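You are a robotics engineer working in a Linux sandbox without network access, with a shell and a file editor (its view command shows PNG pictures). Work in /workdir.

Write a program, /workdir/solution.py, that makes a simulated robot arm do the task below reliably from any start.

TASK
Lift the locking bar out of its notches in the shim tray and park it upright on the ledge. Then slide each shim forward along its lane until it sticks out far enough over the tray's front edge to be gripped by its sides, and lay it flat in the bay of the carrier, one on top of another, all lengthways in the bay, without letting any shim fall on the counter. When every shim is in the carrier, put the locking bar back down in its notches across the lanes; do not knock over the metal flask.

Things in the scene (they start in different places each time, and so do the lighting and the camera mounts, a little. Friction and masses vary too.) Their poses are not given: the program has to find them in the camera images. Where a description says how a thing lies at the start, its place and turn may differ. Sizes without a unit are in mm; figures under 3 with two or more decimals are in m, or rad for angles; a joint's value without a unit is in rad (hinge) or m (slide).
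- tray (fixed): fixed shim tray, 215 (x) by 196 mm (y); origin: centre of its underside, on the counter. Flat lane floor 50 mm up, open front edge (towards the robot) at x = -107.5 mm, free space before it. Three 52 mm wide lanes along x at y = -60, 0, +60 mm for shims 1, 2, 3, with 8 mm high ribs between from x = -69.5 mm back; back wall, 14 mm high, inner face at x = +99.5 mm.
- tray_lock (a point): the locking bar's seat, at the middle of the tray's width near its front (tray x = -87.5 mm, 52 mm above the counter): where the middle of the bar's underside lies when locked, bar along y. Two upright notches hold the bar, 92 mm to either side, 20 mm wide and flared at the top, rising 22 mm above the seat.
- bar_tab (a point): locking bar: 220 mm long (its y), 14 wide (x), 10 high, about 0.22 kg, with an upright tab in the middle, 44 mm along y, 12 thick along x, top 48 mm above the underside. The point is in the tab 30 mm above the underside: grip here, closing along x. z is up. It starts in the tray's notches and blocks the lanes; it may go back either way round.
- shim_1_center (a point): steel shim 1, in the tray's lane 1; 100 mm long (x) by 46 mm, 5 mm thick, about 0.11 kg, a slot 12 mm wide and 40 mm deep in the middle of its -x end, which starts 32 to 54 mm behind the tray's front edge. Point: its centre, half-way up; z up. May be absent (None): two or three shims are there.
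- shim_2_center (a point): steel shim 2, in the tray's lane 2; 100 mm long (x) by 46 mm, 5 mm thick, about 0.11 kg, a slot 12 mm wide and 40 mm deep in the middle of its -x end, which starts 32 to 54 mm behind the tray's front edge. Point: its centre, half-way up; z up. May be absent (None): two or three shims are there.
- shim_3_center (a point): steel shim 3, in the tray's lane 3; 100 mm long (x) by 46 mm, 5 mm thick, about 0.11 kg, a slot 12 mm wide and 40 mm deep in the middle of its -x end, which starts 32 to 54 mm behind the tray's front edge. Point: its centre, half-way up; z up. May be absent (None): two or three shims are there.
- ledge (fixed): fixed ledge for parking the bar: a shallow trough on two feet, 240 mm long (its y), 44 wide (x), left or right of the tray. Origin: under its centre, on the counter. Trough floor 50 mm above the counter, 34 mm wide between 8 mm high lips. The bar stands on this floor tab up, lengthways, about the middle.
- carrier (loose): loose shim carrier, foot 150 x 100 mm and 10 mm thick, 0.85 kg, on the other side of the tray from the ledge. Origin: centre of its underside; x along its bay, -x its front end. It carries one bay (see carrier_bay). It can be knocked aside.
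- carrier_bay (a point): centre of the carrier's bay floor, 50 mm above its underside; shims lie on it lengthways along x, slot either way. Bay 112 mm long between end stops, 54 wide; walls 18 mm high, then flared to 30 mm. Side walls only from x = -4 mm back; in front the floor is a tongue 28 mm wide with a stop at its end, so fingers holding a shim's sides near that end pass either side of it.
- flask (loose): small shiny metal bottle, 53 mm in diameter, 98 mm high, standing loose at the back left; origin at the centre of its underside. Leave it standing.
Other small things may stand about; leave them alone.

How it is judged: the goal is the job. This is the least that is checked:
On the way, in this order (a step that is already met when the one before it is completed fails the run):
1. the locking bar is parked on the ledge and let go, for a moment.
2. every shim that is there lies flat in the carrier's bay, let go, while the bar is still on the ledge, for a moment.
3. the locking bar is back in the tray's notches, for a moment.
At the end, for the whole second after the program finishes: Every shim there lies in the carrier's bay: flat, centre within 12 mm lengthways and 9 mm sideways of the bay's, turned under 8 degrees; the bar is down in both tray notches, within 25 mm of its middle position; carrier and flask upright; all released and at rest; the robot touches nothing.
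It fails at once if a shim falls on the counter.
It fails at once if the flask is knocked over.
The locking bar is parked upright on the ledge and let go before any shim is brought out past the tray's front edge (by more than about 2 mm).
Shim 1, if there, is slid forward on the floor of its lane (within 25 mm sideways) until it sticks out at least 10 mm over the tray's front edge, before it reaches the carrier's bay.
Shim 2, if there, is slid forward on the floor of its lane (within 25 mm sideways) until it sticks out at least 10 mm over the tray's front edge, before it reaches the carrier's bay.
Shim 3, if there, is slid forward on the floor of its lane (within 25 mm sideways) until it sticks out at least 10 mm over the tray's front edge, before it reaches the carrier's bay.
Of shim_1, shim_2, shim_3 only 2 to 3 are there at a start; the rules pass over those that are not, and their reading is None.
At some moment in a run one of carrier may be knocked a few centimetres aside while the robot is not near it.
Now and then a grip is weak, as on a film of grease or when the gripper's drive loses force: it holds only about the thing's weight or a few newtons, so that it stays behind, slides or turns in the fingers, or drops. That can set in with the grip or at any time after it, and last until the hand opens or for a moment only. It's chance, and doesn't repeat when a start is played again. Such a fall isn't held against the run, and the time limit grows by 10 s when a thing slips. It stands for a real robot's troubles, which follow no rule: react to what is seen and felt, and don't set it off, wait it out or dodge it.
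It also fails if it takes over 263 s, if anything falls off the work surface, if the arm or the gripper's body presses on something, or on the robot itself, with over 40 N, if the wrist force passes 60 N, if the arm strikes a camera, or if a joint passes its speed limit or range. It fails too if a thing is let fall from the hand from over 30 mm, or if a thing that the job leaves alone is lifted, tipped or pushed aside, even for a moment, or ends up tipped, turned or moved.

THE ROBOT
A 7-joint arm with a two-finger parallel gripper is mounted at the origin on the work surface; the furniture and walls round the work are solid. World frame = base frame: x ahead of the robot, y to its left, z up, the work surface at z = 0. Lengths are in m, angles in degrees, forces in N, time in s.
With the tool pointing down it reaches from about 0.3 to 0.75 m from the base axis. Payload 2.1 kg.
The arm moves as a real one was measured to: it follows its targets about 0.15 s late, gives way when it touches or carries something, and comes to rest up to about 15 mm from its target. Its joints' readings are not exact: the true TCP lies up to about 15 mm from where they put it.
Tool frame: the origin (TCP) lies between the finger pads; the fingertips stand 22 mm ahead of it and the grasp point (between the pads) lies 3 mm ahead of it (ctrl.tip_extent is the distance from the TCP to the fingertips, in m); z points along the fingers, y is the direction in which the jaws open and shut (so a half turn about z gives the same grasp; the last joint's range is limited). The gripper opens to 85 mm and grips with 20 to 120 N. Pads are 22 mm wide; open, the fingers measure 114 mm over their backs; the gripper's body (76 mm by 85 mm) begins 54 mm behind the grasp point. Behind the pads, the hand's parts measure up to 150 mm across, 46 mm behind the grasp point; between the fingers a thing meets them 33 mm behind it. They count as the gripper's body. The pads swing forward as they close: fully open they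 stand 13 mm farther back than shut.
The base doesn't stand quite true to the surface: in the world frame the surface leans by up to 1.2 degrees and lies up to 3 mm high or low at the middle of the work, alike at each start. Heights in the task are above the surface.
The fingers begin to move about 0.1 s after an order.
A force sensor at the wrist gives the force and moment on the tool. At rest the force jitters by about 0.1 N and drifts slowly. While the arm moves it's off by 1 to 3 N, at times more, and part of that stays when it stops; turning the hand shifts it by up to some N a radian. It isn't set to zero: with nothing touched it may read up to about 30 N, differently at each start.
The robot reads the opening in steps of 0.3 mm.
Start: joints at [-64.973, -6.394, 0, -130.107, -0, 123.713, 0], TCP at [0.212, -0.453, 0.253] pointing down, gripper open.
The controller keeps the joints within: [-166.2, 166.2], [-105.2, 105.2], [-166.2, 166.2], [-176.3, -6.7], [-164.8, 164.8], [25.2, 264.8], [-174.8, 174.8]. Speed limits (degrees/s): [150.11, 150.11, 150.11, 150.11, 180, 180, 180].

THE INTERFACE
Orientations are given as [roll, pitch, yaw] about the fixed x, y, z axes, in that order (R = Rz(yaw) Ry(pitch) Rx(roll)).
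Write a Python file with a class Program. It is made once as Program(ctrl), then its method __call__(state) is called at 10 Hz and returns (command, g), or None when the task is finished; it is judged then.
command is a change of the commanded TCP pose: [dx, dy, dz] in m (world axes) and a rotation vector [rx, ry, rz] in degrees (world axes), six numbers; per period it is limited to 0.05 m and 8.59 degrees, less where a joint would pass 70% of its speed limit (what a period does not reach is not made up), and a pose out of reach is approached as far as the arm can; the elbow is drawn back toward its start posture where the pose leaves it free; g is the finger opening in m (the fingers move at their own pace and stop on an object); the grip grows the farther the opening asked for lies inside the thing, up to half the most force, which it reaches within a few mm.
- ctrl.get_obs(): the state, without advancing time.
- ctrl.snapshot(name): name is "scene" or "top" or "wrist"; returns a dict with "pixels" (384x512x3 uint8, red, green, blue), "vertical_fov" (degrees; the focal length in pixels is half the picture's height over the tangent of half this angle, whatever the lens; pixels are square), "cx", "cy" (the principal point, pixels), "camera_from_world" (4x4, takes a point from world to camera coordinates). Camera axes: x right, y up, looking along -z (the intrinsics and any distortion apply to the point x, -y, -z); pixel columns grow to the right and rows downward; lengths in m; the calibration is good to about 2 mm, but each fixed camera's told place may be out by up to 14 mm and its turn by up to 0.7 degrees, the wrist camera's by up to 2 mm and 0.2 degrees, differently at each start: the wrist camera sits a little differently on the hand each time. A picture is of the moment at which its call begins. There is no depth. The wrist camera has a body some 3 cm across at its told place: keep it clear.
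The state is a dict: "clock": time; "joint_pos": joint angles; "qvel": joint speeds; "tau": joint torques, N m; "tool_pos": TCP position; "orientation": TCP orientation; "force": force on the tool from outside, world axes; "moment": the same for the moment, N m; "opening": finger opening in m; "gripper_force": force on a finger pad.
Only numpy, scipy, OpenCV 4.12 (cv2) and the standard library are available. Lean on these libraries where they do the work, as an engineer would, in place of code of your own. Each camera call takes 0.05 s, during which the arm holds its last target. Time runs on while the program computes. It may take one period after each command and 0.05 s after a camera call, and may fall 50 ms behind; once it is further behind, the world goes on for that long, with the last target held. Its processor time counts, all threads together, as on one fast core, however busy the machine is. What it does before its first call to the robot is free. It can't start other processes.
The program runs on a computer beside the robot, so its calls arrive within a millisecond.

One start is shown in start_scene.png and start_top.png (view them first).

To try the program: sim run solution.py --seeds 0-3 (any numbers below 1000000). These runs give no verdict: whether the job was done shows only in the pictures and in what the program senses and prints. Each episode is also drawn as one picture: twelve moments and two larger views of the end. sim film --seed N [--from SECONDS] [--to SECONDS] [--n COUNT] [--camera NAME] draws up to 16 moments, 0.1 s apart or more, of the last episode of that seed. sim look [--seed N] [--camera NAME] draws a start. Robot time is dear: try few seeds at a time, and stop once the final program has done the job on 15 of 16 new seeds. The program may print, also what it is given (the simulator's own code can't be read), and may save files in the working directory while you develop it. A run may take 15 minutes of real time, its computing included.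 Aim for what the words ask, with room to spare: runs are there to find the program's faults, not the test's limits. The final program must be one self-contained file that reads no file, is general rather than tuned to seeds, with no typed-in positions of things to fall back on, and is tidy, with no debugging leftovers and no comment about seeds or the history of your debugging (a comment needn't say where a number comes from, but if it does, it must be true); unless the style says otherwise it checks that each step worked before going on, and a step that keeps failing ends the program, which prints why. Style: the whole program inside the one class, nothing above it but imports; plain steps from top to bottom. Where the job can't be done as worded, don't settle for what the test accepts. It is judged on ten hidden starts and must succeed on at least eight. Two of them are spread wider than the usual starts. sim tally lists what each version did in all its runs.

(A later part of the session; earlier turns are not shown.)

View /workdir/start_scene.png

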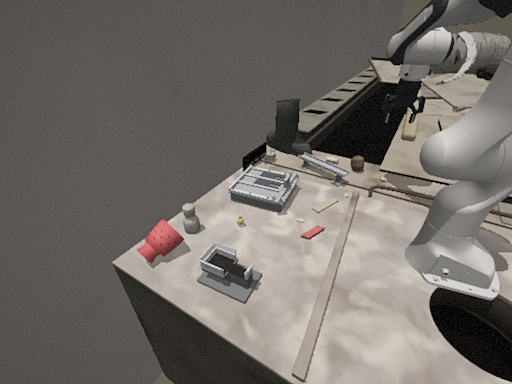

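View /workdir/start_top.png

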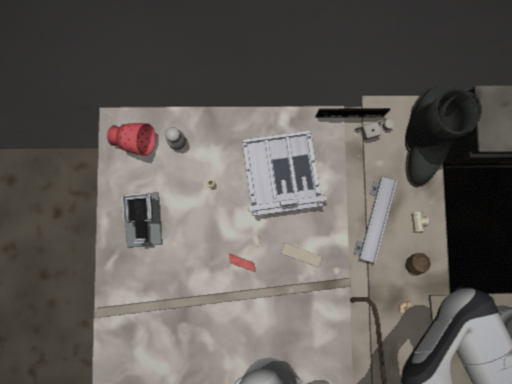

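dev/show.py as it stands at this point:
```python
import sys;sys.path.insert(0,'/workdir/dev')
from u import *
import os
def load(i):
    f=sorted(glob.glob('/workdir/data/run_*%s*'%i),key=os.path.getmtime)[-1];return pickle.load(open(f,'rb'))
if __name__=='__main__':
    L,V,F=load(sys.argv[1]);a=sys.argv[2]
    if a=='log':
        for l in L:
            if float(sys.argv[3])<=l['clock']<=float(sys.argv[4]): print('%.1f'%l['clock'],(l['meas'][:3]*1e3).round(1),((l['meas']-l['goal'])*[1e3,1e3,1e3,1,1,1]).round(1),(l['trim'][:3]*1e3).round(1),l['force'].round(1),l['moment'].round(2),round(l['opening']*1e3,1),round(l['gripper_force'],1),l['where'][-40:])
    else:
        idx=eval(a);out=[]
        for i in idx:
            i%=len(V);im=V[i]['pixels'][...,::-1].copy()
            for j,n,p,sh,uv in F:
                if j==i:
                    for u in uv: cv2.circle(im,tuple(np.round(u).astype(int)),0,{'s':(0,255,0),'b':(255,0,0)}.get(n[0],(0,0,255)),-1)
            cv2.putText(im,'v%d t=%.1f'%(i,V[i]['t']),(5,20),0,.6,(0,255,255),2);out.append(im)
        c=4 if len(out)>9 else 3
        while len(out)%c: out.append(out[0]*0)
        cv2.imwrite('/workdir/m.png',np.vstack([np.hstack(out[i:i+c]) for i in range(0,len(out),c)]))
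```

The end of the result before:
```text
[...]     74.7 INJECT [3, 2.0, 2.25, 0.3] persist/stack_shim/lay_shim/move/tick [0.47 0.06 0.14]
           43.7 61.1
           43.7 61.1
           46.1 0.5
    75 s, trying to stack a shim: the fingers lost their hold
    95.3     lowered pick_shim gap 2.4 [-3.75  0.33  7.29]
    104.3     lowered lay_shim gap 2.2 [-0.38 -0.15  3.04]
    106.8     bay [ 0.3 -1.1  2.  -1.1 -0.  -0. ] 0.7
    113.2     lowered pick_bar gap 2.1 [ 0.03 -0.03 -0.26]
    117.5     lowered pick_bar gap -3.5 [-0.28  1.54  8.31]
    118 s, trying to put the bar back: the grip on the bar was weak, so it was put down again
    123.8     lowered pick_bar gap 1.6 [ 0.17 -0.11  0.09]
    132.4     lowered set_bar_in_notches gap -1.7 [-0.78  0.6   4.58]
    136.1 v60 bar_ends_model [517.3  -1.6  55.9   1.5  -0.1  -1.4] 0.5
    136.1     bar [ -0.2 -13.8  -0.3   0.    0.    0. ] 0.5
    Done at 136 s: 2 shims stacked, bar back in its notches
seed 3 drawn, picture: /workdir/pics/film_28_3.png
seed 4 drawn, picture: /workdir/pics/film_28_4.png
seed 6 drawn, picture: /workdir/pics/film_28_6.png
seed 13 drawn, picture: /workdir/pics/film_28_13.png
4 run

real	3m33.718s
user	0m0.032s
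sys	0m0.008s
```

```bash
cd /workdir; python3 dev/show.py 20021153298 log 61.4 62.8;python3 dev/show.py 20021153298 log 78.6 80.2; python3 dev/show.py 20021398469 log 113.2 115 | cut -c1-130; sim film --seed 6 --from 16.3 --to 22 --n 8 --camera wrist; python3 dev/show.py 20021153298 "[17,18,19,20,24,25,26,27,28]"
```

View /workdir/m.png

View /workdir/pics/part_2_6.png

```text
61.5 [404.2  -5.7  28.1] [ 0.1 -0.1  6.7  0.  -0.  -0. ] [8.  5.1 0.2] [ 2.3 -0.8  0.5] [-0.23  0.08 -0.01] 58.0 0.0 st/stack_shim/pick_shim/lower/lower/tick
61.6 [404.2  -5.5  27.1] [ 0.1  0.1  6.7 -0.  -0.  -0.1] [7.9 5.  0.2] [ 2.1 -0.7  0.4] [-0.24  0.08 -0.01] 58.0 0.0 st/stack_shim/pick_shim/lower/lower/tick
61.7 [404.2  -5.4  26.1] [ 0.2  0.2  6.7 -0.  -0.  -0.1] [7.8 5.  0.2] [ 2.2 -0.5  0.5] [-0.25  0.07 -0.01] 58.0 0.0 st/stack_shim/pick_shim/lower/lower/tick
61.8 [404.2  -5.3  25. ] [ 0.1  0.3  0.  -0.  -0.  -0.1] [ 7.8  5.  -5.4] [ 2.1 -0.7  0.3] [-0.24  0.08 -0.01] 58.0 0.0 persist/stack_shim/pick_shim/grip
61.9 [404.2  -5.3  24.1] [ 0.1  0.3 -1.  -0.  -0.  -0.1] [ 7.8  5.  -5.4] [ 2.1 -0.7  0.1] [-0.24  0.08 -0.01] 58.0 0.0 persist/stack_shim/pick_shim/grip
62.0 [403.5  -8.9  23.9] [-0.5 -3.3 -1.1 -0.4  0.   0.3] [ 7.8  5.  -5.4] [-20.3   2.4  43.9] [1.86 6.03 0.24] 45.1 47.2 persist/stack_shim/pick_shim/grip
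62.1 [403.6  -8.   24.9] [-0.4 -2.4 -0.2 -0.3  0.3  0.6] [ 7.8  5.  -5.4] [ 2.1 -0.8  0.3] [-0.33  0.12 -0.  ] 43.7 60.8 persist/stack_shim/pick_shim/grip
62.2 [404.3  -7.1  24.7] [ 0.3 -1.5 -2.3 -0.1  0.3  0.5] [-5. -5.  4.] [ 1.4 -0.6  3.7] [-0.29  0.22  0.  ] 43.7 61.8 sist/stack_shim/pick_shim/rise/move/tick
62.3 [405.2  -6.1  24.5] [ 1.1 -0.5 -7.3  0.   0.4  0.4] [-5. -5.  4.] [ 2.4 -0.9  1.1] [-0.32  0.07 -0.  ] 45.8 9.4 sist/stack_shim/pick_shim/rise/move/tick
62.4 [404.2  -5.7  27.3] [  0.1  -0.1 -10.8  -0.   -0.1   0.4] [-5. -5.  4.] [ 1.7 -0.1 -1.5] [-0.23  0.09 -0.01] 45.8 7.4 sist/stack_shim/pick_shim/rise/move/tick
62.5 [403.6  -7.5  33.4] [0. 0. 0. 0. 0. 0.] [-3. -3.  3.] [ 2.2 -0.3  0.4] [-0.24  0.07 -0.01] 39.0 0.0 persist/recover_shim/back_off/release
62.6 [404.3  -9.2  39.7] [ 0.7 -1.6  6.3 -0.1 -0.1 -0.1] [-3. -3.  3.] [ 1.7 -1.1  0.6] [-0.24  0.05 -0.01] 23.1 0.0 persist/recover_shim/back_off/release
62.7 [403.8 -10.   43.3] [ 0.1 -2.5  9.9 -0.  -0.  -0. ] [-3. -3.  3.] [ 2.6 -0.9  0.7] [-0.25  0.05 -0.02] 36.3 0.0 persist/recover_shim/back_off/release
62.8 [402.1 -10.   43.7] [-1.6 -2.5 10.4  0.1 -0.1  0.1] [-3. -3.  3.] [ 2.1 -0.4  0.1] [-0.24  0.08 -0.01] 51.2 0.0 persist/recover_shim/back_off/release
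78.6 [404.4  -2.7  25.9] [ 0.1  0.2  3.1 -0.1  0.  -0.1] [ 6.8 -0.6 -1.1] [ 1.1 -0.7  3.4] [0.03 0.24 0.04] 58.0 1.5 st/stack_shim/pick_shim/lower/lower/tick
78.7 [404.5  -2.7  25.8] [ 0.2  0.2  4.  -0.1  0.  -0.1] [ 6.7 -0.7 -1.1] [ 0.6 -0.9  4.2] [0.02 0.4  0.06] 58.0 1.9 st/stack_shim/pick_shim/lower/lower/tick
78.8 [404.5  -2.7  25.8] [ 0.2  0.2  5.  -0.   0.  -0.1] [ 6.6 -0.8 -1.1] [ 0.4 -0.9  4.1] [-0.01  0.36  0.06] 58.0 1.9 st/stack_shim/pick_shim/lower/lower/tick
78.9 [404.5  -2.7  25.7] [ 0.2  0.2  0.  -0.   0.  -0.1] [ 6.6 -0.8 -6. ] [ 0.1 -1.   5.4] [0.03 0.46 0.07] 58.0 2.6 persist/stack_shim/pick_shim/grip
79.0 [404.5  -2.7  25.7] [ 0.2  0.2 -0.1 -0.1  0.  -0.1] [ 6.6 -0.8 -6. ] [-0.4 -1.1  6.7] [0.06 0.55 0.08] 58.0 3.1 persist/stack_shim/pick_shim/grip
79.1 [406.7   2.6  27.9] [ 2.4  5.6  2.2  0.6  0.3 -0.3] [ 6.6 -0.8 -6. ] [-6.3  1.9 20.8] [0.92 2.21 0.32] 45.1 31.7 persist/stack_shim/pick_shim/grip
79.2 [406.8   3.2  28.6] [ 2.5  6.1  2.9  0.7  0.4 -0.4] [ 6.6 -0.8 -6. ] [-2.1  4.7 12.2] [1.81 1.02 0.21] 42.7 62.8 persist/stack_shim/pick_shim/grip
79.3 [406.8   3.2  28.6] [ 2.5  6.2  1.   0.7  0.4 -0.4] [-5.   0.8  4. ] [-2.   4.3 12.2] [1.64 1.02 0.21] 42.7 62.9 sist/stack_shim/pick_shim/rise/move/tick
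79.4 [406.8   3.2  28.6] [ 2.5  6.2 -3.6  0.7  0.4 -0.4] [-5.   0.8  4. ] [-2.1  4.2 12.3] [1.65 1.02 0.21] 42.7 62.9 sist/stack_shim/pick_shim/rise/move/tick
79.5 [406.2   3.2  29.1] [ 1.9  6.2 -9.2  0.5  0.2 -0.4] [-5.   0.8  4. ] [4.  1.9 2. ] [ 0.6  -0.47 -0.04] 42.7 60.4 sist/stack_shim/pick_shim/rise/move/tick
79.6 [403.9   0.6  29.7] [ -0.4   3.5 -14.6   0.   -0.3  -0.1] [-5.   0.8  4. ] [ 1.7 -0.3 -1. ] [-0.17  0.01 -0.01] 42.7 60.7 sist/stack_shim/pick_shim/rise/move/tick
79.7 [402.5  -2.2  31.5] [ -1.8   0.7 -17.4  -0.2  -0.7   0.1] [-5.   0.8  4. ] [ 2.  -1.  -1.4] [-0.22  0.   -0.01] 42.7 60.7 sist/stack_shim/pick_shim/rise/move/tick
79.8 [402.9  -2.5  36.2] [ -1.5   0.4 -14.6  -0.2  -0.8   0.1] [-5.   0.8  4. ] [ 2.2 -0.9 -1.5] [-0.19 -0.01 -0.01] 42.7 60.7 sist/stack_shim/pick_shim/rise/move/tick
79.9 [403.7  -1.8  42.5] [ -0.6   1.2 -10.2  -0.2  -0.8   0. ] [-5.   0.8  4. ] [ 2.3 -0.2 -1.2] [-0.17 -0.02 -0.  ] 42.7 60.7 sist/stack_shim/pick_shim/rise/move/tick
80.1 [404.5  -1.1  49.8] [ 0.2  1.9 -8.  -0.2 -0.8 -0. ] [-5.   0.8  4. ] [ 1.8 -0.4 -0.4] [-0.16 -0.04 -0.01] 42.7 60.7 sist/stack_shim/pick_shim/rise/move/tick
80.2 [404.3  -1.1  51.5] [ -0.    1.9 -14.   -0.2  -0.9  -0. ] [-5.   0.8  4. ] [ 1.7 -0.5 -0.6] [-0.17 -0.   -0.01] 42.7 60.7 sist/stack_shim/pick_shim/rise/move/tick
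113.2 [ 470.  -306.7   94.2] [ 0.1 -0.1  0.  -0.   0.   0. ] [ 2.8 -2.5 -2.8] [-0.8 10.4  3. ] [ 0.06  0.14 -0.32] 45.1 0.0 persis
113.3 [ 470.1 -306.7   93.2] [ 0.1 -0.1 -1.   0.   0.   0. ] [ 2.8 -2.5 -2.8] [-0.7 10.1  3.1] [ 0.06  0.15 -0.31] 45.1 0.0 persis
113.4 [ 470.1 -306.7   92.4] [ 0.1 -0.1 -1.7  0.   0.   0. ] [ 2.8 -2.5 -2.8] [-0.8 10.3  3.2] [ 0.07  0.15 -0.3 ] 31.9 0.0 persis
113.5 [ 470.1 -306.8   92.3] [ 0.1 -0.1 -1.9  0.   0.  -0. ] [ 2.8 -2.5 -2.8] [-0.9 10.4  3.4] [ 0.07  0.14 -0.3 ] 16.6 0.0 persis
113.6 [ 470.3 -307.    92.3] [ 0.3 -0.3 -1.8  0.1 -0.  -0. ] [ 2.8 -2.5 -2.8] [-0.2 10.1  2. ] [-0.01  0.08 -0.3 ] 11.2 58.7 persi
113.7 [ 470.3 -307.    92.3] [ 0.3 -0.3 -4.2  0.1 -0.  -0. ] [-2.8  2.5  4. ] [-1.4 10.9  5.2] [ 0.15  0.33 -0.31] 11.2 59.2 sist/
113.8 [ 470.3 -306.9   92.3] [  0.3  -0.3 -10.    0.1  -0.   -0. ] [-2.8  2.5  4. ] [-1.2 10.1  3.4] [-0.09  0.24 -0.3 ] 11.9 23.4
114.0 [ 470.4 -307.    92.5] [  0.4  -0.3 -16.5   0.   -0.1   0.1] [-2.8  2.5  4. ] [-0.8 10.5  1. ] [ 0.05  0.18 -0.31] 11.9 20.8
114.0 [ 470.9 -307.4   94.6] [  1.   -0.8 -20.1  -0.   -0.3   0.1] [-2.8  2.5  4. ] [-0.6 10.8  1. ] [ 0.09  0.17 -0.3 ] 11.9 19.3
114.2 [ 471.4 -307.7  100.1] [  1.5  -1.1 -16.9  -0.1  -0.5   0.2] [-2.8  2.5  4. ] [-0.9 10.4  1.3] [ 0.02  0.18 -0.31] 11.9 15.8
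114.2 [ 472.  -307.8  108.1] [ 2.  -1.1 -7.1 -0.1 -0.7  0.2] [-3.5  2.9  4. ] [-1.6 10.   1.8] [-0.04  0.17 -0.3 ] 11.5 15.6 st/re
114.4 [ 471.6 -307.2  116.6] [ 1.7 -0.6  3.6 -0.1 -0.7  0.2] [-4.1  3.1  4. ] [-0.5 10.3  1.8] [-0.02  0.13 -0.31] 11.2 20.2 st/re
114.5 [ 471.4 -306.7  117.2] [ 1.4 -0.1  6.3 -0.1 -0.7  0.3] [-4.6  3.2  4. ] [-0.7  9.8  3.5] [-0.12  0.14 -0.3 ] 11.2 20.5 st/re
114.6 [ 471.4 -306.5  117.1] [ 1.4  0.1  8.4 -0.  -0.6  0.3] [-5.1  3.1  4. ] [-0.5  9.8  4.1] [-0.18  0.06 -0.31] 11.2 20.6 st/re
114.7 [ 471.3 -306.4  117.1] [ 1.3  0.2 10.6 -0.  -0.6  0.3] [-5.5  3.1  4. ] [-0.4  9.9  4.9] [-0.17 -0.03 -0.33] 11.2 20.7 st/re
114.8 [ 471.  -306.3  116.7] [ 1.1  0.4 12.5  0.1 -0.5  0.2] [-5.9  2.9  4. ] [-0.6  9.7  5.2] [-0.15  0.02 -0.34] 11.2 21.0 st/re
114.9 [ 470.4 -306.1  115.3] [ 0.4  0.6 13.2  0.3 -0.3  0.2] [-6.   2.7  4. ] [-0.6 10.   6.4] [-0.1   0.05 -0.35] 11.2 22.2 st/re
115.0 [ 469.4 -305.9  112.9] [-0.6  0.8 13.   0.5 -0.   0.2] [-5.8  2.5  4. ] [-0.3 10.3  6.1] [-0.17  0.05 -0.36] 11.2 24.2 st/re
picture: /workdir/pics/part_2_6.png
```

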